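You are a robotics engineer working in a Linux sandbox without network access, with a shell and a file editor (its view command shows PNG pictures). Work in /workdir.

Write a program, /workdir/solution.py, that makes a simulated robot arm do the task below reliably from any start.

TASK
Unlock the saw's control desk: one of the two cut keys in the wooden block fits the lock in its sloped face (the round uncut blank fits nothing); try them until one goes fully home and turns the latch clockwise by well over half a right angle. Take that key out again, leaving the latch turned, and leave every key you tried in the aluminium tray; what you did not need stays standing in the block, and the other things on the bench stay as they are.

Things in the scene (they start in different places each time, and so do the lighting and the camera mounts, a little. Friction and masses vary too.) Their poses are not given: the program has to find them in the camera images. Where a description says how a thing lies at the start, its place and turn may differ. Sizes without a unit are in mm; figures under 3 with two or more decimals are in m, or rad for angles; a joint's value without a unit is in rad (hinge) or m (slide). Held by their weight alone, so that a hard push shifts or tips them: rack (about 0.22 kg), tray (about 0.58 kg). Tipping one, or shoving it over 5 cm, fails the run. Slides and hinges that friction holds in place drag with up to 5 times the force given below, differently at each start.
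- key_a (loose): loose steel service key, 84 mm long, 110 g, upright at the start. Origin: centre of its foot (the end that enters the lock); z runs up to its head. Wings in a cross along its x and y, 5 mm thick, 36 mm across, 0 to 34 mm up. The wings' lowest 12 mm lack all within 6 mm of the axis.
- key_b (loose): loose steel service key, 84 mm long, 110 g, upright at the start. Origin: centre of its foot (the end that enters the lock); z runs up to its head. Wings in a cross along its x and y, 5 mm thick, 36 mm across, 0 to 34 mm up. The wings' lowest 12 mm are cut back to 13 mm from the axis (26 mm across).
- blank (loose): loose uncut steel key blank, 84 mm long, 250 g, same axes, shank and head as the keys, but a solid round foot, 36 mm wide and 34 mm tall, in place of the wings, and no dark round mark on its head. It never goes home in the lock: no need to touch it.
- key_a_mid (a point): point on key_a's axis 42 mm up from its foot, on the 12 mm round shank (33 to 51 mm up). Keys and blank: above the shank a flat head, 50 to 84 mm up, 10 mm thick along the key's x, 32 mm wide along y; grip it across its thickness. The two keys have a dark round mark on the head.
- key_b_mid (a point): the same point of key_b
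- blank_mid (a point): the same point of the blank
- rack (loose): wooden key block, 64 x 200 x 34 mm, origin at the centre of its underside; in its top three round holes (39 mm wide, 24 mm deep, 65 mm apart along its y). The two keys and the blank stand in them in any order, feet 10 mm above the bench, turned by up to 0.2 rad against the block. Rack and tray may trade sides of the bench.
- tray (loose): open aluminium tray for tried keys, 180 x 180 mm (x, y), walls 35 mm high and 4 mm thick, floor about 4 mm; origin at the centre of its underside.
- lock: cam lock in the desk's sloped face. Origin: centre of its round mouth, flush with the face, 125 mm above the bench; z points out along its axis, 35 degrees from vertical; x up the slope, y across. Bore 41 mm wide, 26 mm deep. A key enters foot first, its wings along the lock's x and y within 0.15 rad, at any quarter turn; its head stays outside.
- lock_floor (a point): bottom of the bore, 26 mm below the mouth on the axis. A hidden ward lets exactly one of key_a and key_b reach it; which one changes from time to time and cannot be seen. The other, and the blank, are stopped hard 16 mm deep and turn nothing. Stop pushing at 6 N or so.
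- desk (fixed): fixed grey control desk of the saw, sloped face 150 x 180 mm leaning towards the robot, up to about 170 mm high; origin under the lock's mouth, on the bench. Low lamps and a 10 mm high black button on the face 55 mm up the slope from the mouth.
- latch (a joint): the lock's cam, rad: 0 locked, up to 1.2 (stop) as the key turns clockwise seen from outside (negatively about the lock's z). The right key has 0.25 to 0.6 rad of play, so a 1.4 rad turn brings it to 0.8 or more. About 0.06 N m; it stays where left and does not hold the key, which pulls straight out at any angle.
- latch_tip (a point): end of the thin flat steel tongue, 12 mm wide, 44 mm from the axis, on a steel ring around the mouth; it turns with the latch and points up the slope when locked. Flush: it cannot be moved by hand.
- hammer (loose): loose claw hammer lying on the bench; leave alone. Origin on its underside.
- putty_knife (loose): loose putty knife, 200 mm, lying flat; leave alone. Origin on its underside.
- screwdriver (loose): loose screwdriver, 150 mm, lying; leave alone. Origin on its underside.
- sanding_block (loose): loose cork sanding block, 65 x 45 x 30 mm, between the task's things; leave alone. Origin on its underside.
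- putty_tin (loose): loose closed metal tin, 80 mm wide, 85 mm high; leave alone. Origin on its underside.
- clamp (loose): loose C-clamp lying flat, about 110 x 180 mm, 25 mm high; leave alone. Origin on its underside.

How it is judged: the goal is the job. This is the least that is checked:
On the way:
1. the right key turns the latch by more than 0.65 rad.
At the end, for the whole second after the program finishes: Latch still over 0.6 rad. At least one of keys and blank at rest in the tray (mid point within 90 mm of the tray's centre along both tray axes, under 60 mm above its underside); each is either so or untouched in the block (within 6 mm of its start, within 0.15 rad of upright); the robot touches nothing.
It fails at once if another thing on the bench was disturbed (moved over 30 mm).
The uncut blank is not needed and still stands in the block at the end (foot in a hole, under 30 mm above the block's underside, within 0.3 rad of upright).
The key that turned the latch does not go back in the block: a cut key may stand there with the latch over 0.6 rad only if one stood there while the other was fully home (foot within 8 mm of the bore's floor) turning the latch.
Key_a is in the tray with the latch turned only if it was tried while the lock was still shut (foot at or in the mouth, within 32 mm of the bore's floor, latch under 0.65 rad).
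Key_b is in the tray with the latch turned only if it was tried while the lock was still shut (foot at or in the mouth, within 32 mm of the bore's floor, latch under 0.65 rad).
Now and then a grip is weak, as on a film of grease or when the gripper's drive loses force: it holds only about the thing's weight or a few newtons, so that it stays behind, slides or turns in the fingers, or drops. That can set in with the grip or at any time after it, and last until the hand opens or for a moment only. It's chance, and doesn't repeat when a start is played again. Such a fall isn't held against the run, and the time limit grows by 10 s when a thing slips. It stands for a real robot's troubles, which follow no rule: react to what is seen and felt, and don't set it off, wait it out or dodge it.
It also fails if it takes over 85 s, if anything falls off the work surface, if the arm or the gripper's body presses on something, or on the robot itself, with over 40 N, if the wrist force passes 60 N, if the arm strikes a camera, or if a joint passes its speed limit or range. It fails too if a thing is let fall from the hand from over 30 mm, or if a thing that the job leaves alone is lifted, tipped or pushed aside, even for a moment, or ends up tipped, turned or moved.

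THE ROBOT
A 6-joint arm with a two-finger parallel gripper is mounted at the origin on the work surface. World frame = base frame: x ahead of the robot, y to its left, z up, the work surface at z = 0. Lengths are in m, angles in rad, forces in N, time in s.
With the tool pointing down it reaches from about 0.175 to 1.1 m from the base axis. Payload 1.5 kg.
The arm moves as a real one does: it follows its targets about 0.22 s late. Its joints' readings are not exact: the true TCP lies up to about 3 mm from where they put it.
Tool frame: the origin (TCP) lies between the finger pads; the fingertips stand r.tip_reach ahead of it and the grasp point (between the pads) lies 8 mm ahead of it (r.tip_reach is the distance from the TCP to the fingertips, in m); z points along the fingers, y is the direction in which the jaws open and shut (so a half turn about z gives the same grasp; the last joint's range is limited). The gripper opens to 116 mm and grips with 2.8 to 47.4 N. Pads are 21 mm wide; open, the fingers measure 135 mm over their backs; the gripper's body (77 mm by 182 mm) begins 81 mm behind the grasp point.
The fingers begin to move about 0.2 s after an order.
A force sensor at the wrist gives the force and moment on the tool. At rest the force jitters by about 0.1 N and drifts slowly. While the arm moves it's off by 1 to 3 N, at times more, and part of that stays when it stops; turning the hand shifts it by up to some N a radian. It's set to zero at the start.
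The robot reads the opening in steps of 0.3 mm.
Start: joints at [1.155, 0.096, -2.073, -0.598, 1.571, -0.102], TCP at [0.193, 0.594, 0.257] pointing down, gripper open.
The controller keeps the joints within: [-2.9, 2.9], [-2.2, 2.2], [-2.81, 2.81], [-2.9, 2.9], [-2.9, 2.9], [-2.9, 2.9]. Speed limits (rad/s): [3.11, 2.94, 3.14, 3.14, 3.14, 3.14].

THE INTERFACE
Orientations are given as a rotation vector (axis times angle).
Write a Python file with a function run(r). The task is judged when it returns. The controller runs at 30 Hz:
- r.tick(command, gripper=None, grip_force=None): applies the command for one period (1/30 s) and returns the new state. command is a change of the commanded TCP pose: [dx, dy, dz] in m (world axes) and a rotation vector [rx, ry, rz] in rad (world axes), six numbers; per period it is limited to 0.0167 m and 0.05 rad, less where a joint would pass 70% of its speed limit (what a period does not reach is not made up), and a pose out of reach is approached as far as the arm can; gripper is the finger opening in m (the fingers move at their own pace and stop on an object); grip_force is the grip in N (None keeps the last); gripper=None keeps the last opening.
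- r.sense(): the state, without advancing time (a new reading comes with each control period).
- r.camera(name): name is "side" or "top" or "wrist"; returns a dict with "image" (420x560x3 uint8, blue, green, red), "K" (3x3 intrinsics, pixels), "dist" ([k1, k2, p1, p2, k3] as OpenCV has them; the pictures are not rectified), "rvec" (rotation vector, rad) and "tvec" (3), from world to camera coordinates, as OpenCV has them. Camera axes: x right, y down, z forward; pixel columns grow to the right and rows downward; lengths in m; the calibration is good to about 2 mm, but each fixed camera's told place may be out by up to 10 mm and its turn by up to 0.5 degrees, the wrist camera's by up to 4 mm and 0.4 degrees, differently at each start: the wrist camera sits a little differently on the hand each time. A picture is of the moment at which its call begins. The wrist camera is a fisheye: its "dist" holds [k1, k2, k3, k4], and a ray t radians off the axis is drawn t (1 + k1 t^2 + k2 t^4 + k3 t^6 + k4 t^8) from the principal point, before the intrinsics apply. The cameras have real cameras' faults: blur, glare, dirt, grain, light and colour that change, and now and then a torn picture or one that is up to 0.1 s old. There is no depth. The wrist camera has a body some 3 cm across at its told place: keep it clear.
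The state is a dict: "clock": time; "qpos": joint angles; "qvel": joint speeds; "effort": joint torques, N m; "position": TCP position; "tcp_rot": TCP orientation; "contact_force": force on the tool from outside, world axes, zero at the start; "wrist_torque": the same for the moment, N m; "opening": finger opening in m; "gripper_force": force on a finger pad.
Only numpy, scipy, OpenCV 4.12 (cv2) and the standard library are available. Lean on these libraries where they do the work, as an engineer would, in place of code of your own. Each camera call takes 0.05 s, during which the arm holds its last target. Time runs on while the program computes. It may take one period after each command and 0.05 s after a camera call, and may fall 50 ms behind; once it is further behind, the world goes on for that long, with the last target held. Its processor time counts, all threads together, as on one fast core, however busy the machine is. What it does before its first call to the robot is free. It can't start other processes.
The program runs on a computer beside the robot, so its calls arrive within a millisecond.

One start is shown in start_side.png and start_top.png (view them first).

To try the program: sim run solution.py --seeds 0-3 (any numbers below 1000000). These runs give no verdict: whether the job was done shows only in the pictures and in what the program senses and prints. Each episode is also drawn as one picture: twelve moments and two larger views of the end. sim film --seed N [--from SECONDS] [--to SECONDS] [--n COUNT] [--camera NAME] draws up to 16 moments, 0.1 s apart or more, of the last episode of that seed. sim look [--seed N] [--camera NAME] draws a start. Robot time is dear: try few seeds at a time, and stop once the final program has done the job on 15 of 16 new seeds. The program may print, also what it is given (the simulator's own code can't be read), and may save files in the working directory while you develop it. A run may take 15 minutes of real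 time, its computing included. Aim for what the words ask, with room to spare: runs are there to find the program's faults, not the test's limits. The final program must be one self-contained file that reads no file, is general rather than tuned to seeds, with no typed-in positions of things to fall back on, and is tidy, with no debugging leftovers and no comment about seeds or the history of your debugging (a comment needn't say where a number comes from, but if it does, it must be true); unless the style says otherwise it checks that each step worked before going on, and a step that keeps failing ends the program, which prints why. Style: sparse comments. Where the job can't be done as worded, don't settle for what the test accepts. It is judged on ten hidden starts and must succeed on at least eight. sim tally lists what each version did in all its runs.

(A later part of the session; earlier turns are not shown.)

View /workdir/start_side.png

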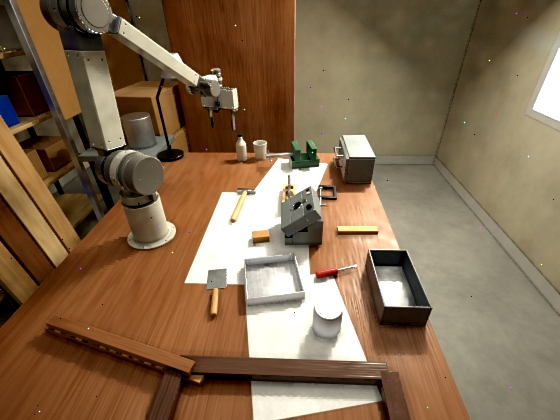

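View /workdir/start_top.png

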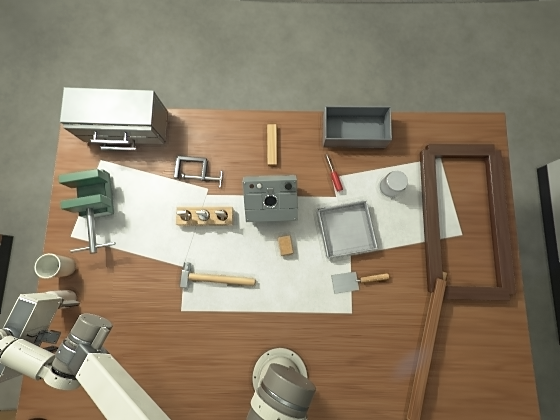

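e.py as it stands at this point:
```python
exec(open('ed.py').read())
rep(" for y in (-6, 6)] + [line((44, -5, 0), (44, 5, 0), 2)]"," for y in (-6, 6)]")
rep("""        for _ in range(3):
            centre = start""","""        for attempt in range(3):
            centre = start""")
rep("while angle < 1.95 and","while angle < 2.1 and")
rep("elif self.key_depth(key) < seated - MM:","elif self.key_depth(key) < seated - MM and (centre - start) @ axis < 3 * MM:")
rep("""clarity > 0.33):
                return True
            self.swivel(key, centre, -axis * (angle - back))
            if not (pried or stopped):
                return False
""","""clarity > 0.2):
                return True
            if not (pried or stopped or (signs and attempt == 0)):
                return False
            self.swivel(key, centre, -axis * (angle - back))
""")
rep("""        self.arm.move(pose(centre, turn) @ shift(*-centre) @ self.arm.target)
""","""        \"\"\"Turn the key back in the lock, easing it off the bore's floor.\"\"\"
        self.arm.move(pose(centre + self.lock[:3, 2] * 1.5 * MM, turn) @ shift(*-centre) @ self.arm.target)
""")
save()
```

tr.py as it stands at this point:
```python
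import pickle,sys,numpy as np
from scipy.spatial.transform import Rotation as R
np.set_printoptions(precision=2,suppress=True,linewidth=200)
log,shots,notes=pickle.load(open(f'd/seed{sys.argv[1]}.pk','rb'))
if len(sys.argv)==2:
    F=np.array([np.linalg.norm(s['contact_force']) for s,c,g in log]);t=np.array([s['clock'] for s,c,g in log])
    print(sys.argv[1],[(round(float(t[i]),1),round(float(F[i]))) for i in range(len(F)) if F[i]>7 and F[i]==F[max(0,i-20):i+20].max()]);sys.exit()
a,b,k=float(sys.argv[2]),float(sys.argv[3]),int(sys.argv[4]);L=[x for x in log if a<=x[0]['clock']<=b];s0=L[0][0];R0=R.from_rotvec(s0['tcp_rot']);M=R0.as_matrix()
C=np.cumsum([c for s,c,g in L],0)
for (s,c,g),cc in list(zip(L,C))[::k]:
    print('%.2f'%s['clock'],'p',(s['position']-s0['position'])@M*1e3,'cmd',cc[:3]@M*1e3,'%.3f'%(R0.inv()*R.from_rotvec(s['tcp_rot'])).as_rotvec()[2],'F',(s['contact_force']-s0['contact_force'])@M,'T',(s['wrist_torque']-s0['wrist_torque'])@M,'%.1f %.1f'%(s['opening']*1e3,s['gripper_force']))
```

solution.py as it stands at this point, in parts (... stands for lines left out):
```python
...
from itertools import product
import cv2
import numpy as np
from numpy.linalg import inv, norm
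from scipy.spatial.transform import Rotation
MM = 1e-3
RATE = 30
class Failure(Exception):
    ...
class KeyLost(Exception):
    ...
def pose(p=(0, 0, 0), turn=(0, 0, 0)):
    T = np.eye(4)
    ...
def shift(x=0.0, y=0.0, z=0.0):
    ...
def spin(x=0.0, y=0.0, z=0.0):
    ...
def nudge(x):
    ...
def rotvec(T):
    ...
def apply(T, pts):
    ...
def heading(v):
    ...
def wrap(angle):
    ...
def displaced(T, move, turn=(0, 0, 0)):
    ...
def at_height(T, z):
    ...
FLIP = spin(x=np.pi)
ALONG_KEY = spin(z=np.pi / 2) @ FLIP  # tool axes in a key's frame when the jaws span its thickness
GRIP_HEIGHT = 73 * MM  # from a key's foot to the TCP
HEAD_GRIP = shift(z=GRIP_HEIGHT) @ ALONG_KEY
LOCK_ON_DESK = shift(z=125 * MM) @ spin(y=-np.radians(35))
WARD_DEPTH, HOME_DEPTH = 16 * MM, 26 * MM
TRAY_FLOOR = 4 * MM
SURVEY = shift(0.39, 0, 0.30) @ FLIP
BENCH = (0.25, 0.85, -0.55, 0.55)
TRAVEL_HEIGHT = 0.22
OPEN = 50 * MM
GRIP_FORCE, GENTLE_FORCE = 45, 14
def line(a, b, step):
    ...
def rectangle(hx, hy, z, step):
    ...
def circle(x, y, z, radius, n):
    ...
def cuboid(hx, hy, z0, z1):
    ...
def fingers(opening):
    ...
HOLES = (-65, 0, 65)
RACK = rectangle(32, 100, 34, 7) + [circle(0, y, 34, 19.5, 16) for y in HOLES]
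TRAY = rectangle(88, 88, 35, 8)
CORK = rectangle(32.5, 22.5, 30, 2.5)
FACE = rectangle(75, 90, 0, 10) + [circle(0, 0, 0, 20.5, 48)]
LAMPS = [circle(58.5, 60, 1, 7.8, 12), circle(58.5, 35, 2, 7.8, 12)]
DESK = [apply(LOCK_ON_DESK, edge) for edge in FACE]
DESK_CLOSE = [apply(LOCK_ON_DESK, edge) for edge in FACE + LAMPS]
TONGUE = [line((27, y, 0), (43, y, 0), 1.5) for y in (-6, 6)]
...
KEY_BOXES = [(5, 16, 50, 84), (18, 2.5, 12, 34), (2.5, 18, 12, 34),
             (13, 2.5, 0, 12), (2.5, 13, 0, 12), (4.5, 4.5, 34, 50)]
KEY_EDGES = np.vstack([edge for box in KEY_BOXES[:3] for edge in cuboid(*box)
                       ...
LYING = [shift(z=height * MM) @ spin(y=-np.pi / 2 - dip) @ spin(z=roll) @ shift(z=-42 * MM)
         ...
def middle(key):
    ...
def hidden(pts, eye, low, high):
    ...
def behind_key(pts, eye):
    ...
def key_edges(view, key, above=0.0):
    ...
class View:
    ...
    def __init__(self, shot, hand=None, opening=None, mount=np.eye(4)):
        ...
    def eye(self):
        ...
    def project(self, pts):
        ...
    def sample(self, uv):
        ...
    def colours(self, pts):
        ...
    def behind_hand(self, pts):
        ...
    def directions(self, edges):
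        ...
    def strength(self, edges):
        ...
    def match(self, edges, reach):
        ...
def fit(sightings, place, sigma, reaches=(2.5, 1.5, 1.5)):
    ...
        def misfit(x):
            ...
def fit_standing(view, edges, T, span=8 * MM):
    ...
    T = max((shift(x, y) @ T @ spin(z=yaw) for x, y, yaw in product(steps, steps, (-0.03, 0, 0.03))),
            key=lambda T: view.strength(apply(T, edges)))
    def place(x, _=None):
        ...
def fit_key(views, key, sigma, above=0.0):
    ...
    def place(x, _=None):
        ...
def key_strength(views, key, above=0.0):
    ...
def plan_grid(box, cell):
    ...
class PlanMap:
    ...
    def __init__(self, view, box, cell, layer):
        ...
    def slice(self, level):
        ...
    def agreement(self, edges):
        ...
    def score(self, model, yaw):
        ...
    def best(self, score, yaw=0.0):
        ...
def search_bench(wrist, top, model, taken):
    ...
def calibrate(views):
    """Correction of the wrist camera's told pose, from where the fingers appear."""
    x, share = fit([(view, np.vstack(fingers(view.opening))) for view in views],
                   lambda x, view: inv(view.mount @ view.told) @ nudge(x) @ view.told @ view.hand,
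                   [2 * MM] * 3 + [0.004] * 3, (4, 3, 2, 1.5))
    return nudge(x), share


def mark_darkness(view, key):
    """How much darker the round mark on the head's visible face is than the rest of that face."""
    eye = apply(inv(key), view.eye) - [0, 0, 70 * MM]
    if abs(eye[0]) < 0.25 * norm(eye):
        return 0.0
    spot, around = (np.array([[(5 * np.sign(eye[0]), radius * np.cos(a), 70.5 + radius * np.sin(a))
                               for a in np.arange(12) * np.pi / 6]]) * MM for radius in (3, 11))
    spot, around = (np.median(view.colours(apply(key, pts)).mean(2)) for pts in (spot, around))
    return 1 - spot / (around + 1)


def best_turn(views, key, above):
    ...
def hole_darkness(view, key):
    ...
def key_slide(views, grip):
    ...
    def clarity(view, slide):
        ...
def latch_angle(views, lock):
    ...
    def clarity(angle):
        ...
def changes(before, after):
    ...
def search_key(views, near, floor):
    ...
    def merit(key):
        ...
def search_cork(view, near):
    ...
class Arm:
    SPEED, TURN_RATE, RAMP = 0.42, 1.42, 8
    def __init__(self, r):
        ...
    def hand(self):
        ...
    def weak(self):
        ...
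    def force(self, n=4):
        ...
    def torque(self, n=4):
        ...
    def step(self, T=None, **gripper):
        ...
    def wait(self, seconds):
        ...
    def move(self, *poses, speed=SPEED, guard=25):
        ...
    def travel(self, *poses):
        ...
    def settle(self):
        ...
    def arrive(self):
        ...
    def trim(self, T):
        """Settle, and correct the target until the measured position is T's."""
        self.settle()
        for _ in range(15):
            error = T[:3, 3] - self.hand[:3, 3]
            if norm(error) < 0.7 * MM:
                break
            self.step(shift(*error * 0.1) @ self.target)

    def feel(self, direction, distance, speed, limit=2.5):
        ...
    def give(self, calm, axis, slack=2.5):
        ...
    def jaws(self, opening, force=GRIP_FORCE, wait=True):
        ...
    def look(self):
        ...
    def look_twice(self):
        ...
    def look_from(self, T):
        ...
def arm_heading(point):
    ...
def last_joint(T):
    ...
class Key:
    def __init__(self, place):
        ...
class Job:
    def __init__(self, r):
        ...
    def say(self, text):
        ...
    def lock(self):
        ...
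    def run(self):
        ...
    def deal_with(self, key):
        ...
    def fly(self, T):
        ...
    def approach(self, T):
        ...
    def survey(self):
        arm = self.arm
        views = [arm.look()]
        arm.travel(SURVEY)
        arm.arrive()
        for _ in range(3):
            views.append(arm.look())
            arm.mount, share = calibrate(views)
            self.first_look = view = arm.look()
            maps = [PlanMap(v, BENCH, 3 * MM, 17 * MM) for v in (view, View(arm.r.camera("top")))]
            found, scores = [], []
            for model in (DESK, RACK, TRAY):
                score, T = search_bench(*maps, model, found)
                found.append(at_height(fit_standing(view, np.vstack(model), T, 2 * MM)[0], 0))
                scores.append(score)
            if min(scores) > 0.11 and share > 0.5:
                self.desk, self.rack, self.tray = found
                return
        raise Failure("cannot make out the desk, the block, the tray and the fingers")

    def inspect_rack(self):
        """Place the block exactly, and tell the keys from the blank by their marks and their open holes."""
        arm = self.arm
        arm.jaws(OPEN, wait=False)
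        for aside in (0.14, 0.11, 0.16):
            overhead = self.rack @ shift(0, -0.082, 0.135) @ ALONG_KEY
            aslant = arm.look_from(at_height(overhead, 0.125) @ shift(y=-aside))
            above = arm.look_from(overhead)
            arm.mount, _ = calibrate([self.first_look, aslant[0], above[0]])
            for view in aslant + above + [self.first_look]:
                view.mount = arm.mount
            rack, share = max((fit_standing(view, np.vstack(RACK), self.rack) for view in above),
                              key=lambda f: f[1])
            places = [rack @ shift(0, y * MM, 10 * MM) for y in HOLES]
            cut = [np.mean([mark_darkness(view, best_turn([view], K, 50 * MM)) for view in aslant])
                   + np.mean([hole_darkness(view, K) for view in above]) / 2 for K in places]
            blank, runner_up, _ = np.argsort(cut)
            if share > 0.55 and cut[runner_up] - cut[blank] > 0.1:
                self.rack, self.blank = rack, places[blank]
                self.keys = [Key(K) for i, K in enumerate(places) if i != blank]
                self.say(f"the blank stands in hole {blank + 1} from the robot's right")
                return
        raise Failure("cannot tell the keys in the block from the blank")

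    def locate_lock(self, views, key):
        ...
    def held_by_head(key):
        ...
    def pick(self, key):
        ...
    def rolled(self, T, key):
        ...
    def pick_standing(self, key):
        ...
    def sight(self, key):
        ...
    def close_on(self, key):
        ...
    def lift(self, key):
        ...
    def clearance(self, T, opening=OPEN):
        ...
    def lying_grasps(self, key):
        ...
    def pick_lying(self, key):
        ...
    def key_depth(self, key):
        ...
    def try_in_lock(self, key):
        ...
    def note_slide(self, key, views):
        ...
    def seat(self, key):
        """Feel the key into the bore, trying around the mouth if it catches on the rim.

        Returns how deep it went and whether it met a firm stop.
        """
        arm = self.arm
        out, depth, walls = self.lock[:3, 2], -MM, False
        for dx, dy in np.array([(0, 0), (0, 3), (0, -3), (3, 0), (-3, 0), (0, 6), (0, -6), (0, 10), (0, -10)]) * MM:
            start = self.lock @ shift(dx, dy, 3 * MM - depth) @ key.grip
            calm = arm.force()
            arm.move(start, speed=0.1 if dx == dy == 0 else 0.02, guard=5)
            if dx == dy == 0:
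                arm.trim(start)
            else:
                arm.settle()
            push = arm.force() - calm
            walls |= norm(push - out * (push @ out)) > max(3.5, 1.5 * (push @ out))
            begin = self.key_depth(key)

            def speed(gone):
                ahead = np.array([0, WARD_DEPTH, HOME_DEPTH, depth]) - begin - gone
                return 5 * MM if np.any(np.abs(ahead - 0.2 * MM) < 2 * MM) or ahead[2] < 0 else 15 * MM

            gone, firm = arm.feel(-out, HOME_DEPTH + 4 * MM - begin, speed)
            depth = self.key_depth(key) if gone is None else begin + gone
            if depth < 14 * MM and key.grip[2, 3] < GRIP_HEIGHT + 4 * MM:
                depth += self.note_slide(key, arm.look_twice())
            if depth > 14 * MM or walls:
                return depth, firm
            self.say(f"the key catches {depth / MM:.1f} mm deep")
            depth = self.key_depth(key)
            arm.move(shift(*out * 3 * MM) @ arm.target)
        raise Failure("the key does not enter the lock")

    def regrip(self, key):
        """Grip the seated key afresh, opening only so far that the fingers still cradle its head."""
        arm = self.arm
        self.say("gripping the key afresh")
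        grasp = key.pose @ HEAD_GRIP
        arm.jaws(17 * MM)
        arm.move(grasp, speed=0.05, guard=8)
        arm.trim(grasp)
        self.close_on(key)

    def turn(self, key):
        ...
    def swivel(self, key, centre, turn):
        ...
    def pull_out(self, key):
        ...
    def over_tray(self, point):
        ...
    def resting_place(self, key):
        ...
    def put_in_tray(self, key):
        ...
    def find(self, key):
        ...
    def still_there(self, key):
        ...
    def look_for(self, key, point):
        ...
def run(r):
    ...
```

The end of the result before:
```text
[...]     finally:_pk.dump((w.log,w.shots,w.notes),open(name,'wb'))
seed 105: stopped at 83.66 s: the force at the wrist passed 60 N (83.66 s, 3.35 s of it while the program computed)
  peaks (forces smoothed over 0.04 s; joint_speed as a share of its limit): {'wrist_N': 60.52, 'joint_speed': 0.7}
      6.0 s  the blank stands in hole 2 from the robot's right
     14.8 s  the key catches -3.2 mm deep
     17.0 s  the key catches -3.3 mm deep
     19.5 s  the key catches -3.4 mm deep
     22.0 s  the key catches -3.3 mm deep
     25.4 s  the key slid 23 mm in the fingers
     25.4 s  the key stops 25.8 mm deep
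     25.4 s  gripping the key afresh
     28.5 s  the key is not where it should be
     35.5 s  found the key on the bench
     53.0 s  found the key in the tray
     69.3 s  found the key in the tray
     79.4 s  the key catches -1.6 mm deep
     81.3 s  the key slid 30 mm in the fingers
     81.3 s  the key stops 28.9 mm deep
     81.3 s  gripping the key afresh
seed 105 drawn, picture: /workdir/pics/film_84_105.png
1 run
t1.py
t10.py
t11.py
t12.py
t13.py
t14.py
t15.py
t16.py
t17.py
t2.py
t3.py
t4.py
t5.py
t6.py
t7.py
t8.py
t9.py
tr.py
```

```bash
cd /workdir && cat > t18.py <<'E'
from solution import *
import solution as S, pickle,sys
np.set_printoptions(precision=2,suppress=True,linewidth=200)
class Replay:
    def __init__(s,seed):
        s.log,s.shots,_=pickle.load(open(f'd/seed{seed}.pk','rb'));s.i=0;s.j=0;s.tip_reach=.019
    def sense(s):
        return s.shots[s.j][1] if s.i and s.j<len(s.shots) and abs(s.shots[s.j][1]['clock']-s.log[s.i-1][0]['clock'])<1 and s.shots[s.j][1]['clock']<s.log[s.i][0]['clock'] else (s.log[s.i-1][0] if s.i else s.shots[0][1])
    def tick(s,c,gripper=None,grip_force=None):
        s.i+=1;return s.log[s.i-1][0]
    def camera(s,n):
        s.j+=1;return s.shots[s.j-1][2]
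def draw(v,E,c=(0,255,0),k=6,box=None):
    im=cv2.resize(np.clip((v.image/255)**.7*280,0,255).astype(np.uint8),None,fx=k,fy=k,interpolation=cv2.INTER_CUBIC)
    for e,c in E:
        for u in v.project(e[:,0]): cv2.circle(im,tuple(((u+.5)*k-.5).round().astype(int)),1,c,-1)
    x0,y0,x1,y1=box;return im[y0*k:y1*k,x0*k:x1*k]
if __name__=='__main__':
    r=Replay(sys.argv[1]);j=Job(r);j.survey();print('mount',j.arm.mount[:3,3]/MM,rotvec(j.arm.mount)*1e3);print('desk',j.desk[:3,3]/MM,heading(j.desk[:,0]),'rack',j.rack[:3,3]/MM)
    j.inspect_rack();print('mount',j.arm.mount[:3,3]/MM,rotvec(j.arm.mount)*1e3,'rack',j.rack[:3,3]/MM)
    key=j.keys[0];j.pick(key);print(key.grip[:3,3]/MM)
    old=j.locate_lock
    def ll(views,key):
        d0=j.desk;ok=old(views,key);print(ok,j.desk[:3,3]/MM,heading(j.desk[:,0]))
        v=views[0];E=[(apply(j.desk,np.vstack(DESK_CLOSE)),(0,255,0)),(apply(v.hand,np.vstack(fingers(v.opening))),(0,0,255)),(apply(v.hand@inv(key.grip),key_edges(v,v.hand@inv(key.grip))),(255,255,0))]
        f=j.first_look;u=f.project(j.lock[:3,3]).astype(int)
        cv2.imwrite('m0.png',np.hstack([draw(v,E,k=8,box=(235,165,335,285)),draw(f,[(apply(d0,np.vstack(DESK_CLOSE)),(0,255,0)),(apply(j.desk,np.vstack(DESK_CLOSE)),(0,0,255))],k=8,box=(u[0]-60,u[1]-60,u[0]+60,u[1]+60))]));sys.exit()
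    j.locate_lock=ll;j.try_in_lock(key)
E
python3 t18.py 105
```

View /workdir/m0.png

```text
mount [0.77 2.9  0.61] [-1.71  0.58 -0.09]
desk [583.85   1.59   0.  ] -0.08324113878870847 rack [ 539.04 -296.42    0.  ]
  6.0 s  the blank stands in hole 2 from the robot's right
mount [-1.85  0.3  -0.  ] [ 0.06 -0.82  0.61] rack [ 541.07 -293.73    0.01]
[ 0.    0.7  71.95]
True [586.13   3.26   0.02] -0.07692652888371368
```

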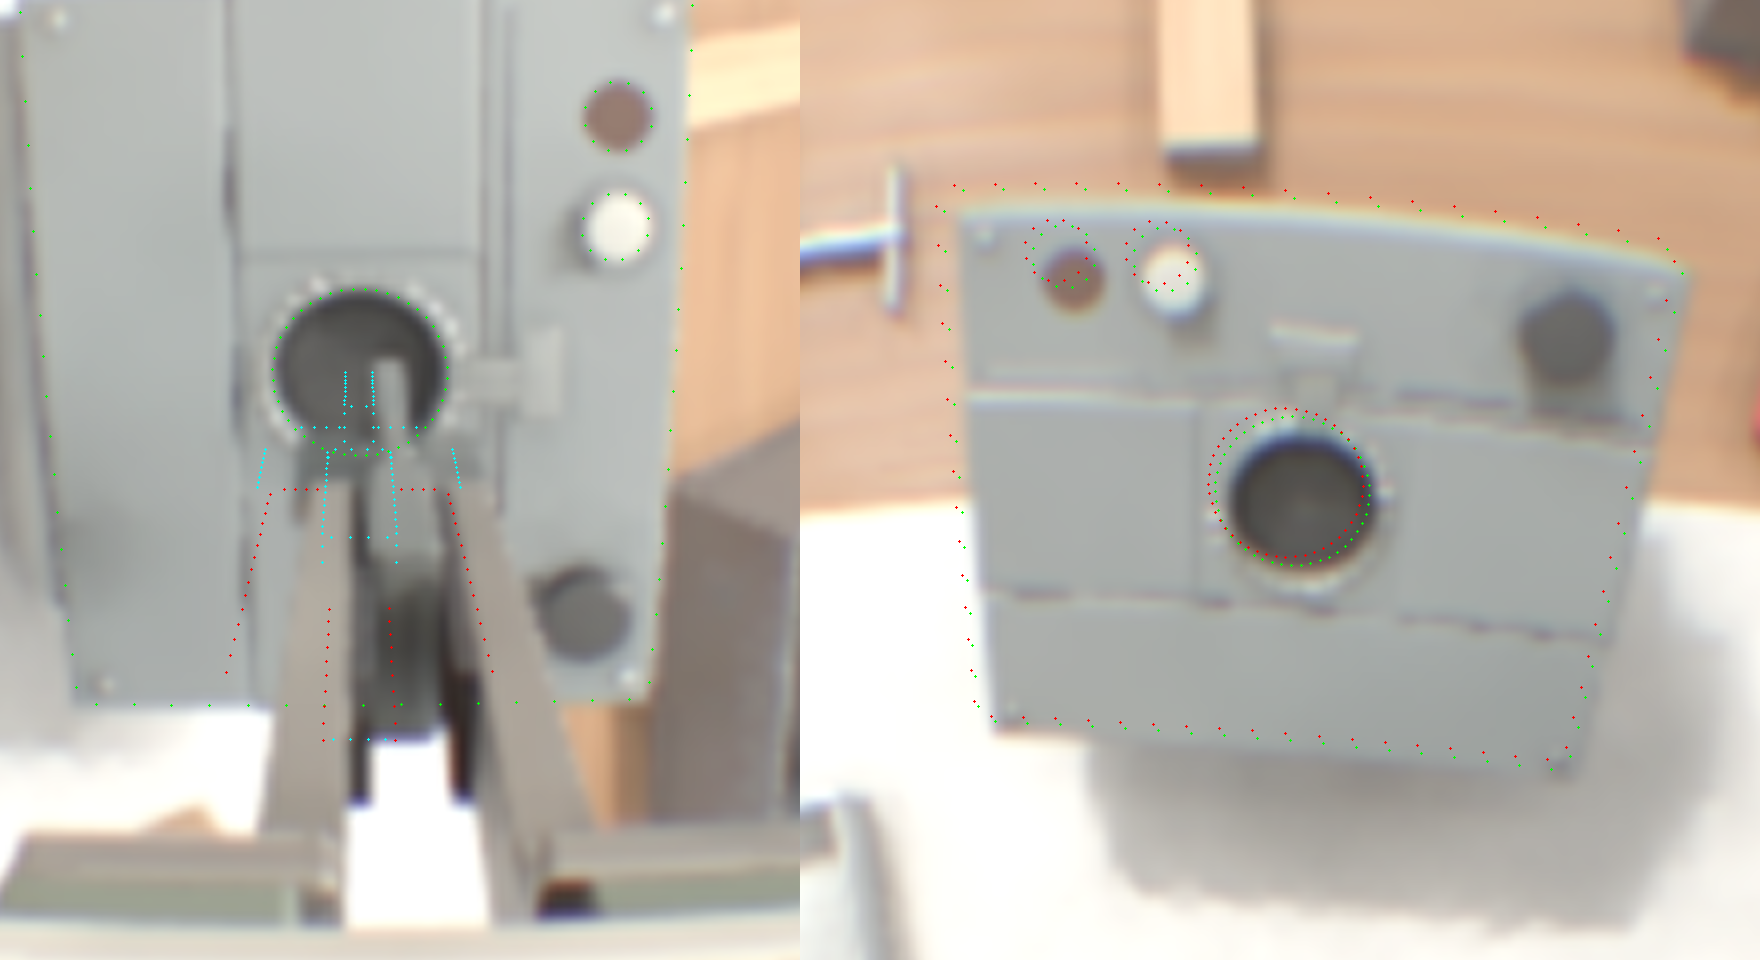

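```bash
cd /workdir && cat > t19.py <<'E'
from solution import *
import pickle,glob,re,time
np.set_printoptions(precision=1,suppress=True,linewidth=200)
def coarse(views):
    def clarity(M):
        return np.mean([v.strength(apply(inv(v.mount@v.told)@M@v.told@v.hand,E)) for v,E in zip(views,Es)])
    Es=[np.vstack(fingers(v.opening)) for v in views]
    st=np.arange(-7,7.1,1)*MM
    G=[(clarity(shift(x,y,z)),x,y,z) for x,y,z in product(st,st,(-3*MM,0,3*MM))]
    G.sort(reverse=True);b=G[0]
    sec=max(g for g in G if abs(g[1]-b[1])>2.5*MM)
    sey=max(g for g in G if abs(g[2]-b[2])>2.5*MM)
    return shift(*b[1:]),b[0],sec[0],sey[0]
def cal(views,M):
    x,share=fit([(v,np.vstack(fingers(v.opening))) for v in views],lambda x,v:inv(v.mount@v.told)@nudge(x)@M@v.told@v.hand,[2*MM]*3+[.004]*3)
    return nudge(x)@M,share
if __name__=='__main__':
  for f in sorted(glob.glob('d/seed*.pk'),key=lambda f:int(re.findall(r'\d+',f)[0])):
    log,shots,_=pickle.load(open(f,'rb'))
    W=[View(c,pose(s['position'],s['tcp_rot']),s['opening']) for n,s,c in shots[:9] if n=='wrist']
    o=f[6:-3]
    for V in ([W[0],W[1]],[W[2],W[3],W[5]]):
        M0,s0=calibrate(V);t=time.time();M,a,b,c=coarse(V);t=time.time()-t;M1,s1=cal(V,M)
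        P=apply(V[0].told@V[0].hand,np.array([0,0,.05]))
        o+=' | old %s %.2f new %s %.2f  (%.2f %.2f %.2f) %.2fs'%((apply(M0,P)-P)/MM,s0,(apply(M1,P)-P)/MM,s1,a,b,c,t)
    print(o)
E
python3 t19.py
```

```text
0 | old [2.2 2.9 0.4] 0.93 new [2.3 3.  2.5] 0.90  (0.67 0.40 0.58) 0.12s | old [2.1 2.7 0.4] 0.90 new [2.1 2.7 0.2] 0.90  (0.69 0.38 0.62) 0.17s
1 | old [-1.9  1.8  1. ] 0.98 new [-1.8  1.8  2.5] 0.93  (0.62 0.43 0.52) 0.12s | old [-1.9  1.7  0.7] 0.89 new [-1.9  2.2 -0.3] 0.93  (0.57 0.37 0.51) 0.17s
2 | old [1.3 3.2 0.4] 0.96 new [1.2 3.1 0.2] 0.96  (0.61 0.43 0.43) 0.11s | old [1.4 3.1 1. ] 0.99 new [1.4 2.9 2.1] 0.97  (0.67 0.37 0.55) 0.17s
3 | old [ 0.8  0.1 -0.6] 0.90 new [ 1.   0.7 -2.9] 0.99  (0.59 0.48 0.47) 0.12s | old [ 0.9  0.2 -0.3] 0.92 new [ 0.9  0.2 -0.4] 0.94  (0.65 0.46 0.54) 0.17s
4 | old [ 1.1 -0.9  0.6] 0.91 new [ 1.  -1.6  3.3] 0.99  (0.74 0.52 0.59) 0.12s | old [ 1.  -0.9  0.8] 0.94 new [ 1.  -1.3  2.9] 1.00  (0.78 0.48 0.68) 0.17s
5 | old [ 1.7 -3.   0.2] 1.00 new [ 1.7 -3.1  0.8] 0.99  (0.67 0.48 0.51) 0.12s | old [ 1.9 -2.7 -0.5] 0.94 new [ 1.8 -3.4  2.6] 0.94  (0.67 0.44 0.56) 0.17s
6 | old [ 2.1  0.7 -0.6] 0.96 new [ 2.1  1.3 -3.1] 0.98  (0.74 0.51 0.51) 0.12s | old [ 2.1  1.1 -1.1] 0.97 new [ 2.1  1.3 -2.8] 1.00  (0.76 0.44 0.64) 0.17s
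7 | old [-0.   0.5 -0.2] 0.93 new [-0.   1.2 -3.1] 0.96  (0.64 0.51 0.50) 0.12s | old [-0.1  0.5  0.5] 0.95 new [-0.1  1.2 -2.7] 0.93  (0.73 0.44 0.57) 0.17s
8 | old [-0.6  1.5 -0.6] 0.95 new [-0.8  1.8 -2. ] 0.94  (0.74 0.54 0.58) 0.12s | old [-0.6  1.5 -0.1] 0.96 new [-0.5  2.  -2.1] 0.98  (0.78 0.47 0.63) 0.17s
9 | old [ 2.5  0.4 -0.5] 0.99 new [ 2.5  0.5 -1.7] 1.00  (0.61 0.45 0.45) 0.12s | old [2.5 0.3 0. ] 0.98 new [ 2.5  0.3 -0.1] 0.98  (0.71 0.42 0.57) 0.17s
10 | old [-1.6  2.1  1.6] 0.99 new [-1.6  2.1  1.4] 0.99  (0.74 0.52 0.59) 0.11s | old [-1.7  2.3  1.5] 1.00 new [-1.7  2.6  0.6] 0.95  (0.75 0.44 0.62) 0.17s
11 | old [2.1 3.2 1. ] 0.93 new [2.1 2.6 3.2] 0.97  (0.74 0.50 0.60) 0.12s | old [2.2 3.1 1.7] 0.99 new [2.2 3.1 1.2] 0.99  (0.79 0.42 0.68) 0.17s
12 | old [ 0.4 -0.8 -0.8] 0.92 new [ 0.3 -0.2 -3.4] 1.00  (0.73 0.53 0.57) 0.12s | old [ 0.4 -0.4 -1.4] 0.99 new [ 0.4 -0.1 -3. ] 1.00  (0.75 0.46 0.59) 0.17s
13 | old [ 2.9  0.4 -0.6] 0.94 new [ 2.9  0.4 -0.7] 0.92  (0.70 0.52 0.53) 0.12s | old [3.  0.4 0. ] 0.97 new [ 2.9  0.4 -0.1] 0.97  (0.77 0.45 0.61) 0.17s
14 | old [1.6 2.  0.2] 0.97 new [ 1.6  1.9 -0. ] 0.98  (0.62 0.45 0.45) 0.12s | old [1.7 2.1 0.6] 0.98 new [1.7 2.  0.4] 0.98  (0.68 0.40 0.55) 0.17s
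15 | old [-3.   0.2 -1.2] 0.93 new [-2.9  0.4 -2.6] 0.97  (0.64 0.46 0.50) 0.12s | old [-2.9  0.2 -0.7] 0.87 new [-2.8  0.5 -2.4] 0.92  (0.59 0.37 0.46) 0.17s
16 | old [ 0.2  2.8 -0.8] 0.98 new [ 0.2  3.  -2.2] 1.00  (0.73 0.52 0.52) 0.12s | old [ 0.2  2.8 -0.3] 0.98 new [ 0.2  3.  -1.9] 1.00  (0.80 0.46 0.65) 0.17s
17 | old [-0.  -2.1 -0.4] 0.91 new [-0.  -1.3 -3.3] 0.93  (0.63 0.51 0.48) 0.12s | old [ 0.2 -1.6 -1.7] 0.97 new [ 0.1 -1.3 -2.9] 0.98  (0.78 0.47 0.61) 0.17s
18 | old [ 1.2  2.9 -0.3] 0.94 new [ 1.2  3.1 -2.2] 1.00  (0.68 0.46 0.47) 0.12s | old [1.4 2.9 0.1] 0.95 new [ 1.4  3.4 -2.9] 0.98  (0.65 0.34 0.54) 0.17s
19 | old [-1.5  0.8  0.8] 0.98 new [-1.5  0.8  0.7] 0.98  (0.73 0.49 0.55) 0.12s | old [-1.3  0.9  0.8] 1.00 new [-1.3  1.   0.5] 0.99  (0.76 0.44 0.65) 0.17s
20 | old [ 0.9  0.5 -0.6] 0.93 new [ 1.   0.7 -2.3] 1.00  (0.75 0.55 0.58) 0.12s | old [1.  0.4 0.1] 0.97 new [1.  0.4 0. ] 0.98  (0.80 0.49 0.65) 0.17s
21 | old [ 1.  -0.9 -0.7] 0.96 new [ 1.1 -0.8 -2.2] 0.99  (0.64 0.47 0.50) 0.11s | old [ 1.  -1.  -0.2] 0.96 new [ 1.  -1.  -0.1] 0.96  (0.57 0.38 0.45) 0.17s
22 | old [1.5 1.6 0.1] 0.96 new [1.6 0.8 2.6] 0.92  (0.62 0.46 0.47) 0.12s | old [1.4 1.5 0.5] 0.96 new [1.4 0.8 3.1] 0.96  (0.58 0.38 0.48) 0.17s
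23 | old [ 1.   1.6 -0.4] 0.91 new [ 1.2  1.8 -2.6] 0.97  (0.70 0.54 0.53) 0.12s | old [ 1.2  2.  -1.1] 0.92 new [ 1.2  2.1 -1.5] 0.94  (0.61 0.43 0.45) 0.17s
24 | old [-2.1 -3.2 -0. ] 1.00 new [-2.2 -3.2  0.4] 1.00  (0.68 0.50 0.50) 0.12s | old [-2.2 -2.7 -0.5] 0.96 new [-2.2 -3.   0.5] 1.00  (0.75 0.47 0.61) 0.17s
25 | old [-1.6  1.9  0.3] 0.92 new [-1.6  1.9  0. ] 0.95  (0.66 0.50 0.50) 0.12s | old [-1.7  1.9  0.9] 0.91 new [-1.8  2.   0.3] 0.94  (0.62 0.42 0.51) 0.17s
105 | old [0.9 3.3 0.6] 0.61 new [ 4.6 -0.1 -2.9] 0.95  (0.69 0.50 0.52) 0.12s | old [-2.   0.3 -0. ] 0.52 new [ 4.5 -0.7  0.3] 0.98  (0.66 0.41 0.51) 0.17s
```

```bash
cd /workdir && cat > e.py <<'E'
exec(open('ed.py').read())
between("    x, share = fit([(view, np.vstack(fingers","def mark_darkness",'''    sightings = [(view, np.vstack(fingers(view.opening))) for view in views]

    def hand(view, mount):
        return inv(view.mount @ view.told) @ mount @ view.told @ view.hand

    rough = max((shift(x, y) for x, y in product(np.arange(-7, 8) * MM, repeat=2)),
                key=lambda M: sum(view.strength(apply(hand(view, M), edges)) for view, edges in sightings))
    x, share = fit(sightings, lambda x, view: hand(view, nudge(x) @ rough), [2 * MM] * 3 + [0.004] * 3)
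    return nudge(x) @ rough, share


''')
rep("and share > 0.5:\n                self.desk, self.rack","and share > 0.7:\n                self.desk, self.rack")
rep("""            arm.mount, _ = calibrate([self.first_look, aslant[0], above[0]])
""","""            mount, share = calibrate([self.first_look, aslant[0], above[0]])
            if share > 0.7:
                arm.mount = mount
""")
rep("""        for dx, dy in np.array([(0, 0), (0, 3), (0, -3), (3, 0), (-3, 0), (0, 6), (0, -6), (0, 10), (0, -10)]) * MM:
""","""        around = [(0, 3), (0, -3), (3, 0), (-3, 0), (0, 6), (0, -6), (6, 0), (-6, 0), (0, 10), (0, -10)]
        for dx, dy in np.array([(0, 0)] + around) * MM:
""")
save()
E
python3 e.py; python3 tr.py 105; python3 tr.py 105 79.3 84 3;python3 tr.py 105 22 29 4
```

```text
105 [(14.4, 11), (19.1, 8), (21.5, 8), (25.3, 7), (27.4, 25), (64.5, 10), (82.7, 46), (83.6, 63)]
79.30 p [0. 0. 0.] cmd [0. 0. 0.] 0.000 F [0. 0. 0.] T [0. 0. 0.] 10.0 30.3
79.50 p [-0.   -0.    0.01] cmd [-0.    0.   -0.75] 0.000 F [-0.12  0.03  0.12] T [-0.   -0.01  0.01] 10.0 30.3
79.60 p [-0.02  0.53 -0.53] cmd [-0.    0.   -1.87] -0.000 F [-0.28 -0.01  3.51] T [ 0.05 -0.03  0.  ] 10.0 30.3
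79.70 p [-0.02  1.39 -1.55] cmd [-0.  0. -3.] -0.000 F [-0.36 -0.2   3.51] T [ 0.06 -0.03 -0.  ] 10.0 30.3
79.80 p [-0.03  2.74 -3.04] cmd [ 0.16 -0.   -2.84] -0.000 F [0.04 0.3  3.48] T [ 0.06 -0.03 -0.  ] 10.0 30.3
79.90 p [-0.01  2.67 -4.05] cmd [ 0.8  -0.   -2.22] -0.000 F [-0.49  0.08  3.78] T [ 0.06 -0.04 -0.01] 10.0 30.3
80.00 p [ 0.04  1.35 -4.15] cmd [ 1.87 -0.   -1.17] -0.000 F [-0.21 -0.33  3.8 ] T [ 0.08 -0.04  0.  ] 10.0 30.3
80.10 p [ 0.05  1.07 -4.15] cmd [ 2.68 -0.   -0.39] -0.000 F [-0.07 -0.18  3.64] T [ 0.05 -0.03  0.  ] 10.0 30.3
80.20 p [ 0.61  1.01 -4.16] cmd [ 3.   -0.   -0.07] 0.001 F [-0.44  0.2   3.45] T [ 0.03 -0.01  0.01] 10.0 30.3
80.30 p [ 1.6   0.01 -3.35] cmd [ 3.   -0.   -0.07] 0.001 F [-0.69  0.19  4.05] T [ 0.06 -0.03  0.02] 10.0 30.3
80.40 p [ 2.47 -1.34 -2.16] cmd [ 3.   -0.   -0.07] 0.000 F [-0.41  0.2   3.96] T [ 0.06 -0.03  0.01] 10.0 30.3
80.50 p [ 2.98 -2.21 -1.39] cmd [ 3.   -0.    0.09] -0.000 F [-0.57 -0.03  4.43] T [ 0.08 -0.04  0.  ] 10.0 30.3
80.60 p [ 3.21 -2.11 -1.4 ] cmd [ 3.   -0.    0.59] -0.000 F [-0.44 -0.15  3.73] T [ 0.05 -0.04  0.  ] 10.0 30.3
80.70 p [ 3.31 -2.3  -1.17] cmd [ 3.   -0.    1.09] -0.000 F [-0.56  0.    3.68] T [ 0.06 -0.03  0.01] 10.0 30.3
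80.80 p [ 3.36 -2.62 -0.78] cmd [ 3.   -0.    1.59] -0.000 F [-0.46 -0.09  3.86] T [ 0.06 -0.04  0.02] 10.0 30.3
80.90 p [ 3.36 -2.8  -0.3 ] cmd [ 3.   -0.    2.09] -0.000 F [-0.4  -0.26  4.01] T [ 0.07 -0.04 -0.  ] 10.0 30.3
81.00 p [ 3.34 -1.63 -0.  ] cmd [ 3.   -0.    2.59] -0.000 F [-0.23 -0.69  0.06] T [ 0.19 -0.04  0.  ] 10.0 30.3
81.10 p [ 3.33 -0.82  0.16] cmd [ 3.   -0.   -0.49] -0.000 F [-0.24 -0.5   0.79] T [ 0.16 -0.06 -0.  ] 10.0 30.3
81.20 p [ 3.33 -0.82  0.16] cmd [ 3.   -0.   -0.69] -0.000 F [-0.31 -0.73  0.69] T [ 0.13 -0.04  0.  ] 10.0 30.3
81.40 p [ 3.32  0.27 -1.03] cmd [ 3.   -0.   -1.09] -0.000 F [0.23 0.14 3.93] T [ 0.06 -0.04  0.01] 10.0 30.3
81.50 p [ 3.32  1.05 -1.91] cmd [ 3.   -0.   -1.09] -0.000 F [-0.16  0.19  3.95] T [ 0.06 -0.06  0.01] 10.0 30.3
81.60 p [ 3.32  1.53 -2.43] cmd [ 3.   -0.   -1.09] -0.000 F [-0.44  0.36  3.17] T [ 0.02 -0.04  0.01] 11.5 0.3
81.70 p [ 3.32  1.67 -2.61] cmd [ 3.   -0.   -1.09] -0.000 F [-0.38  0.01  3.42] T [ 0.04 -0.05  0.01] 16.2 0.3
81.80 p [ 3.31  1.68 -2.65] cmd [ 3.   -0.   -1.09] -0.000 F [-0.41  0.15  3.58] T [ 0.04 -0.04  0.  ] 17.1 0.3
81.90 p [ 3.32  1.67 -2.65] cmd [ 2.88 -0.    0.13] -0.000 F [-0.15  0.2   3.58] T [ 0.03 -0.04  0.01] 17.1 0.3
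82.00 p [ 3.32  1.67 -2.64] cmd [ 2.58 -0.    3.19] -0.000 F [-0.39  0.05  3.47] T [ 0.04 -0.05  0.01] 17.1 0.3
82.10 p [ 3.33  1.17 -2.16] cmd [ 2.13 -0.    7.87] -0.000 F [-0.44 -0.12  1.51] T [ 0.11 -0.04  0.01] 17.1 0.4
82.20 p [ 3.35 -1.53  0.8 ] cmd [ 1.65 -0.   12.75] -0.000 F [-0.27  0.43  2.53] T [ 0.06 -0.04  0.01] 17.1 0.4
82.30 p [ 3.33 -4.53  5.47] cmd [ 1.17 -0.   17.63] -0.000 F [-0.4  -1.    1.68] T [ 0.1  -0.02  0.  ] 17.1 0.4
82.40 p [ 3.22 -3.9  10.63] cmd [ 0.7  -0.   22.52] -0.001 F [-0.03 -1.15  2.38] T [ 0.05 -0.04  0.01] 17.1 0.4
82.50 p [ 3.24 -2.13 15.57] cmd [ 0.28 -0.   26.79] -0.002 F [-0.95  0.06  1.53] T [ 0.04 -0.04  0.01] 17.1 0.4
82.60 p [ 2.94 -0.41 19.35] cmd [ 0.04 -0.   29.23] -0.003 F [  0.27  -6.66 -23.65] T [ 1.15 -0.03 -0.  ] 17.1 13.4
82.70 p [ 2.51  0.58 20.11] cmd [ 3.12 -1.81 18.49] -0.003 F [ -0.23  -7.8  -39.29] T [ 1.07 -0.15 -0.04] 17.1 21.1
82.80 p [ 2.52  1.16 19.53] cmd [ 3.12 -1.81 18.49] -0.003 F [ -0.22  -4.92 -23.12] T [ 0.78 -0.03 -0.05] 17.1 12.8
82.90 p [ 2.5   1.56 18.92] cmd [ 3.12 -1.81 18.49] -0.003 F [ -1.1   -2.03 -11.14] T [ 0.28 -0.18  0.02] 17.1 6.9
83.00 p [ 2.51  1.72 18.61] cmd [ 3.12 -1.81 18.49] -0.003 F [-0.68 -0.72 -4.63] T [ 0.05 -0.13  0.01] 17.1 3.7
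83.10 p [ 2.51  1.72 18.55] cmd [ 2.88 -2.02 19.33] -0.003 F [-0.79 -0.6  -3.42] T [ 0.03 -0.12  0.01] 17.1 3.2
83.20 p [ 2.51  1.63 18.54] cmd [ 2.16 -2.61 21.84] -0.003 F [-0.7  -0.52 -3.96] T [ 0.   -0.14  0.01] 17.1 3.3
83.30 p [ 2.51  1.63 18.54] cmd [ 1.44 -3.19 24.35] -0.003 F [-0.61 -0.5  -3.78] T [ 0.02 -0.15  0.02] 17.1 3.3
83.40 p [ 2.48  1.23 18.99] cmd [ 0.72 -3.76 26.84] -0.003 F [ -1.61  -0.58 -15.25] T [-0.13 -0.32  0.02] 17.1 9.1
83.50 p [ 2.45  1.07 19.5 ] cmd [ 0.   -4.22 29.18] -0.003 F [ -2.63  -3.11 -30.98] T [ 0.25 -0.51  0.03] 17.1 16.7
83.60 p [ 2.37  0.68 20.19] cmd [-0.46 -4.48 30.64] -0.004 F [ -3.14  -8.38 -52.12] T [ 1.25 -0.85  0.07] 17.1 27.4
22.04 p [0. 0. 0.] cmd [ 0.    0.   -0.37] 0.000 F [0. 0. 0.] T [0. 0. 0.] 9.7 44.7
22.18 p [-0.    1.32 -1.49] cmd [ 0.    0.   -1.87] -0.000 F [-0.37  0.75 -0.15] T [ 0.01 -0.01  0.01] 9.7 44.7
22.31 p [ 0.02  1.58 -2.95] cmd [ 0.    0.01 -3.  ] -0.000 F [-0.3   0.59 -0.32] T [-0.02  0.    0.01] 9.7 44.7
22.44 p [ 0.09 -0.04 -4.22] cmd [ 0.   -0.74 -2.8 ] -0.000 F [-0.21  0.44 -0.37] T [-0.01  0.    0.  ] 9.7 44.7
22.57 p [ 0.12 -1.19 -4.59] cmd [-0.01 -2.69 -2.29] 0.000 F [-0.21  0.14 -0.15] T [-0.   -0.01 -0.  ] 9.7 44.7
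22.71 p [ 0.16 -2.77 -4.53] cmd [-0.01 -4.87 -1.71] 0.000 F [ 0.02  0.76 -0.33] T [-0.01 -0.   -0.  ] 9.7 44.7
22.84 p [ 0.2  -3.85 -5.08] cmd [-0.02 -5.92 -1.44] 0.000 F [ 0.01  0.58 -0.97] T [-0.03  0.    0.  ] 9.7 44.7
22.98 p [ 0.23 -5.69 -4.29] cmd [-0.02 -6.   -1.42] 0.000 F [ 0.16  0.24 -0.07] T [-0.01  0.    0.  ] 9.7 44.7
23.11 p [ 0.24 -6.94 -3.5 ] cmd [-0.02 -6.   -1.42] 0.000 F [-0.23  0.22  0.13] T [-0.01  0.01 -0.  ] 9.7 44.7
23.24 p [ 0.23 -7.2  -3.21] cmd [-0.02 -6.    0.58] 0.000 F [-0.23  0.74  0.01] T [-0.    0.    0.01] 9.7 44.7
23.38 p [ 0.25 -8.12 -2.15] cmd [-0.02 -6.    1.58] 0.000 F [-0.66  0.65 -0.41] T [0.01 0.01 0.01] 9.7 44.7
23.51 p [ 0.24 -9.4  -0.76] cmd [-0.02 -6.01  2.25] 0.000 F [-0.9   0.24 -0.08] T [-0.01  0.01  0.  ] 9.7 44.7
23.64 p [  0.24 -10.16   0.09] cmd [-0.03 -6.01  2.92] 0.000 F [-0.47  0.55 -0.45] T [-0.02  0.02 -0.01] 9.7 44.7
23.77 p [  0.24 -10.54   0.76] cmd [-0.03 -6.01  3.58] 0.000 F [-0.59  0.21 -0.3 ] T [-0.01  0.02  0.  ] 9.7 44.7
23.91 p [ 0.18 -8.87  1.36] cmd [-0.03 -6.01  4.25] 0.000 F [-0.68  0.29 -0.51] T [-0.03  0.   -0.01] 9.7 44.7
24.04 p [ 0.15 -8.36  2.22] cmd [-0.03 -6.01  4.92] 0.000 F [-0.21 -0.76 -0.36] T [ 0.22  0.   -0.  ] 9.7 44.7
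24.18 p [ 0.14 -8.3   2.87] cmd [-0.03 -6.01  5.58] 0.000 F [-0.44 -1.61 -0.71] T [0.48 0.01 0.02] 9.7 44.7
24.31 p [ 0.12 -8.23  3.57] cmd [-0.03 -6.01  6.25] -0.000 F [-0.48 -2.19 -0.37] T [0.7  0.02 0.02] 9.7 44.7
24.44 p [ 0.11 -8.17  4.24] cmd [-0.03 -6.03  6.92] -0.000 F [-0.64 -2.88 -0.76] T [0.89 0.   0.02] 9.7 44.7
24.57 p [ 0.09 -8.13  4.91] cmd [-0.04 -6.1   7.58] -0.000 F [-0.43 -3.58 -0.77] T [1.06 0.03 0.03] 9.7 44.8
24.71 p [ 0.15 -8.09  5.55] cmd [-0.05 -6.22  8.25] -0.000 F [-0.4  -4.08 -0.97] T [1.21 0.   0.03] 9.7 44.8
24.84 p [ 0.14 -8.08  6.2 ] cmd [-0.06 -6.4   9.58] -0.000 F [-0.3  -4.76 -1.1 ] T [1.33 0.01 0.02] 9.7 44.8
24.98 p [ 0.11 -8.08  7.14] cmd [-0.06 -6.6  11.58] -0.000 F [-0.47 -4.89 -1.65] T [1.42 0.   0.02] 9.7 44.8
25.11 p [ 0.08 -8.16  8.74] cmd [-0.07 -6.82 13.58] -0.000 F [-0.37 -4.42 -1.53] T [ 1.36 -0.01  0.01] 9.7 44.8
25.24 p [ 0.05 -8.21 10.65] cmd [-0.09 -7.03 15.58] -0.000 F [-0.7  -5.12 -1.64] T [1.36 0.01 0.03] 9.7 44.8
25.48 p [-0.02 -8.34 13.83] cmd [-0.1  -7.16 16.58] -0.000 F [-0.19 -4.85 -1.12] T [1.22 0.01 0.02] 9.7 44.8
25.61 p [-0.04 -8.37 14.51] cmd [-0.1  -7.16 16.58] -0.000 F [-0.24 -4.67 -1.41] T [1.22 0.01 0.01] 9.7 44.8
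25.74 p [-0.07 -5.81 13.88] cmd [-0.1  -7.16 16.58] -0.000 F [-0.89  1.02 -1.34] T [-0.1   0.02  0.01] 16.2 0.2
25.88 p [-0.09 -5.66 13.87] cmd [-0.11 -7.1  16.77] -0.000 F [-0.3   0.72 -1.21] T [-0.06  0.03  0.01] 17.1 0.2
26.01 p [-0.09 -6.01 14.2 ] cmd [-0.24 -6.31 19.46] -0.000 F [-0.38  0.99 -1.44] T [-0.06  0.01 -0.  ] 17.1 0.2
26.14 p [-0.08 -8.   16.29] cmd [-0.5  -4.66 25.04] -0.000 F [-0.15  0.55 -1.54] T [-0.03  0.    0.01] 17.1 0.2
26.27 p [-0.17 -7.88 20.71] cmd [-0.7  -3.41 29.26] -0.000 F [-1.01  0.33 -1.71] T [-0.01  0.01  0.01] 17.1 0.3
26.41 p [-0.31 -5.77 25.  ] cmd [-0.76 -3.07 30.42] -0.000 F [-0.57  0.38 -0.81] T [-0.03  0.01  0.  ] 17.1 0.3
26.54 p [-0.38 -5.12 27.71] cmd [-0.76 -3.07 30.42] -0.000 F [-0.61  0.99 -1.6 ] T [-0.04  0.   -0.  ] 17.1 0.3
26.68 p [-0.4  -4.75 28.3 ] cmd [-1.1  -3.12 30.69] -0.000 F [-0.13  0.49 -1.65] T [-0.03 -0.01 -0.  ] 17.1 0.3
26.81 p [-0.5  -4.47 28.46] cmd [-1.78 -3.32 31.17] -0.000 F [ 0.06  0.72 -1.81] T [-0.02  0.03  0.01] 17.1 0.4
26.94 p [-1.29 -4.49 28.91] cmd [-2.3  -3.59 31.55] 0.001 F [ 0.21  0.29 -2.03] T [ 0.    0.1  -0.01] 17.1 0.6
27.07 p [-2.05 -4.88 29.55] cmd [-2.49 -3.76 31.7 ] 0.001 F [ 0.07  0.73 -1.12] T [-0.04  0.08 -0.01] 17.1 0.3
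27.21 p [-2.38 -4.94 29.77] cmd [-2.49 -3.76 31.7 ] 0.001 F [ 0.26  0.32 -1.33] T [-0.03  0.1   0.01] 17.1 0.3
27.34 p [-2.28 -5.77 30.11] cmd [-2.49 -3.76 31.7 ] 0.001 F [  2.11 -16.18 -14.42] T [4.21 0.37 0.05] 13.5 43.2
27.48 p [-2.26 -6.03 30.33] cmd [-2.49 -3.76 31.7 ] 0.001 F [  2.3  -17.06 -15.62] T [4.5  0.43 0.05] 13.2 43.5
27.61 p [-2.27 -6.04 30.34] cmd [-2.49 -3.76 31.7 ] 0.001 F [  2.29 -16.86 -15.42] T [4.5  0.42 0.08] 13.2 43.5
27.74 p [-2.36 -5.33 30.15] cmd [-2.49 -3.76 31.7 ] 0.000 F [-0.42  0.88 -1.47] T [-0.13 -0.01 -0.  ] 25.6 0.1
27.88 p [-2.35 -5.35 30.16] cmd [-2.49 -3.76 31.7 ] 0.000 F [-0.16  0.64 -1.14] T [-0.1   0.04 -0.  ] 42.6 0.2
28.01 p [-2.35 -5.35 30.16] cmd [-2.49 -3.76 31.7 ] 0.000 F [-0.25  0.56 -1.08] T [-0.13  0.02 -0.01] 49.7 0.1
28.14 p [-2.36 -5.35 30.16] cmd [-2.48 -3.75 27.48] -0.000 F [-0.24  0.83 -1.07] T [-0.14  0.01 -0.01] 50.0 0.0
28.27 p [-2.63 -3.34 28.28] cmd [-2.45 -3.7   6.39] 0.000 F [-1.52  1.29 -0.46] T [-0.13  0.01 -0.01] 50.0 0.1
28.41 p [-3.09 -0.38 15.79] cmd [ -2.42  -3.66 -11.89] 0.000 F [-0.08  1.35  0.76] T [-0.12 -0.01  0.01] 50.0 0.1
28.54 p [-3.09  0.77 -2.27] cmd [ -2.2   -3.57 -14.71] 0.000 F [-0.07  0.18 -0.46] T [-0.11 -0.02 -0.01] 50.0 0.1
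28.68 p [ -2.93   0.3  -12.32] cmd [ -1.33  -3.21 -20.35] 0.000 F [-0.94  0.17 -1.37] T [-0.15  0.   -0.  ] 50.0 0.0
28.81 p [ -2.71  -2.37 -17.9 ] cmd [ -0.67  -2.94 -24.58] 0.000 F [-0.    0.83 -1.45] T [-0.13 -0.01  0.  ] 50.0 0.0
28.94 p [ -2.55  -3.26 -23.06] cmd [ -0.67  -2.94 -24.58] 0.000 F [-0.92  1.16 -1.65] T [-0.13 -0.01  0.01] 50.0 0.0
```

```bash
cd /workdir && cat > e.py <<'E'
exec(open('ed.py').read())
rep('''position is T's."""
        self.settle()
''','''position is T's or something is in the way."""
        self.settle()
        calm = self.force()
''')
rep("if norm(error) < 0.7 * MM:","if norm(error) < 0.7 * MM or norm(self.force(2) - calm) > 5:")
rep("""        arm.move(grasp, speed=0.05, guard=8)
        arm.trim(grasp)
""","""        if arm.move(grasp, speed=0.04, guard=6):
            arm.trim(grasp)
""")
save()
E
python3 e.py; awk 'length>120' solution.py; cat > t20.py <<'E'
from solution import *
import pickle,glob,re,time
np.set_printoptions(precision=1,suppress=True,linewidth=200)
for f in sorted(glob.glob('d/seed*.pk'),key=lambda f:int(re.findall(r'\d+',f)[0])):
    log,shots,_=pickle.load(open(f,'rb'))
    W=[View(c,pose(s['position'],s['tcp_rot']),s['opening']) for n,s,c in shots[:9] if n=='wrist']
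    o=f[6:-3]
    for V in ([W[0],W[1]],[W[2],W[3],W[5]]):
        t=time.time();M,s=calibrate(V);t=time.time()-t
        P=apply(V[0].told@V[0].hand,np.array([0,0,.05]))
        o+=' | %s %.2f %.2fs'%((apply(M,P)-P)/MM,s,t)
    print(o)
E
python3 t20.py; sim run solution.py --seeds 105
```

```text
0 | [2.2 3.  0.6] 0.96 0.04s | [2.1 2.7 0.2] 0.90 0.06s
1 | [-1.9  1.8  0.9] 0.97 0.04s | [-1.9  2.2 -0.3] 0.93 0.06s
2 | [1.2 3.1 0.2] 0.96 0.04s | [1.4 3.1 0.9] 0.98 0.06s
3 | [ 0.8  0.2 -0.8] 0.90 0.04s | [ 0.9  0.2 -0.4] 0.94 0.06s
4 | [ 1.1 -0.8  0.5] 0.91 0.04s | [ 1.  -1.   0.9] 0.95 0.06s
5 | [ 1.7 -3.1  0.8] 0.99 0.04s | [ 1.8 -3.   0.6] 0.98 0.06s
6 | [ 2.1  0.6 -0.6] 0.95 0.04s | [ 2.   1.1 -1.3] 0.97 0.06s
7 | [-0.   0.5 -0.3] 0.93 0.04s | [-0.1  0.5  0.4] 0.95 0.06s
8 | [-0.7  1.5 -0.8] 0.95 0.04s | [-0.6  1.5 -0.2] 0.97 0.06s
9 | [ 2.5  0.4 -0.5] 1.00 0.04s | [ 2.5  0.3 -0.1] 0.98 0.06s
10 | [-1.6  2.1  1.4] 0.99 0.04s | [-1.7  2.6  0.6] 0.95 0.06s
11 | [2.1 3.2 0.7] 0.92 0.04s | [2.2 3.1 1.2] 0.99 0.06s
12 | [ 0.4 -0.8 -0.8] 0.92 0.04s | [ 0.4 -0.4 -1.5] 0.99 0.06s
13 | [ 2.9  0.4 -0.7] 0.92 0.04s | [ 2.9  0.4 -0.1] 0.97 0.06s
14 | [ 1.6  1.9 -0. ] 0.98 0.04s | [1.7 2.  0.4] 0.98 0.06s
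15 | [-3.   0.2 -1.2] 0.94 0.04s | [-2.9  0.2 -0.7] 0.87 0.06s
16 | [ 0.2  2.9 -1.1] 0.98 0.04s | [ 0.2  2.8 -0.5] 0.98 0.06s
17 | [-0.  -2.1 -0.1] 0.87 0.04s | [ 0.2 -1.5 -1.6] 0.97 0.06s
18 | [ 1.2  2.9 -0.8] 0.94 0.04s | [ 1.3  2.9 -0.2] 0.96 0.06s
19 | [-1.5  0.8  0.7] 0.98 0.04s | [-1.3  1.   0.5] 0.99 0.06s
20 | [ 0.9  0.4 -0.7] 0.94 0.04s | [1.  0.4 0. ] 0.98 0.06s
21 | [ 1.  -0.9 -0.6] 0.93 0.04s | [ 1.  -1.  -0.1] 0.96 0.06s
22 | [ 1.5  1.6 -0. ] 0.94 0.04s | [1.4 1.5 0.4] 0.96 0.06s
23 | [ 1.1  1.6 -0.7] 0.91 0.04s | [ 1.2  2.1 -1.5] 0.94 0.06s
24 | [-2.2 -3.2  0.4] 1.00 0.04s | [-2.2 -3.   0.5] 1.00 0.06s
25 | [-1.6  1.9  0. ] 0.95 0.04s | [-1.8  2.   0.3] 0.94 0.06s
105 | [ 4.7 -0.8 -0.1] 0.93 0.04s | [ 4.5 -0.7  0.3] 0.98 0.06s
seed 105: ran (48.28 s, 0.65 s of it while the program computed)
  peaks (forces smoothed over 0.04 s; joint_speed as a share of its limit): {'wrist_N': 9.89, 'joint_speed': 0.66}
  printed:
      5.9 s  the blank stands in hole 2 from the robot's right
     17.0 s  the key stops 16.7 mm deep
     37.2 s  the key stops 26.7 mm deep
     40.2 s  turned 1.74 rad against 0.07 N m, stop felt: True, tongue seen at 1.26 rad
     46.9 s  done: the latch is turned and the tried keys are in the tray
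seed 105 drawn, picture: /workdir/pics/film_85_105.png
1 run
```

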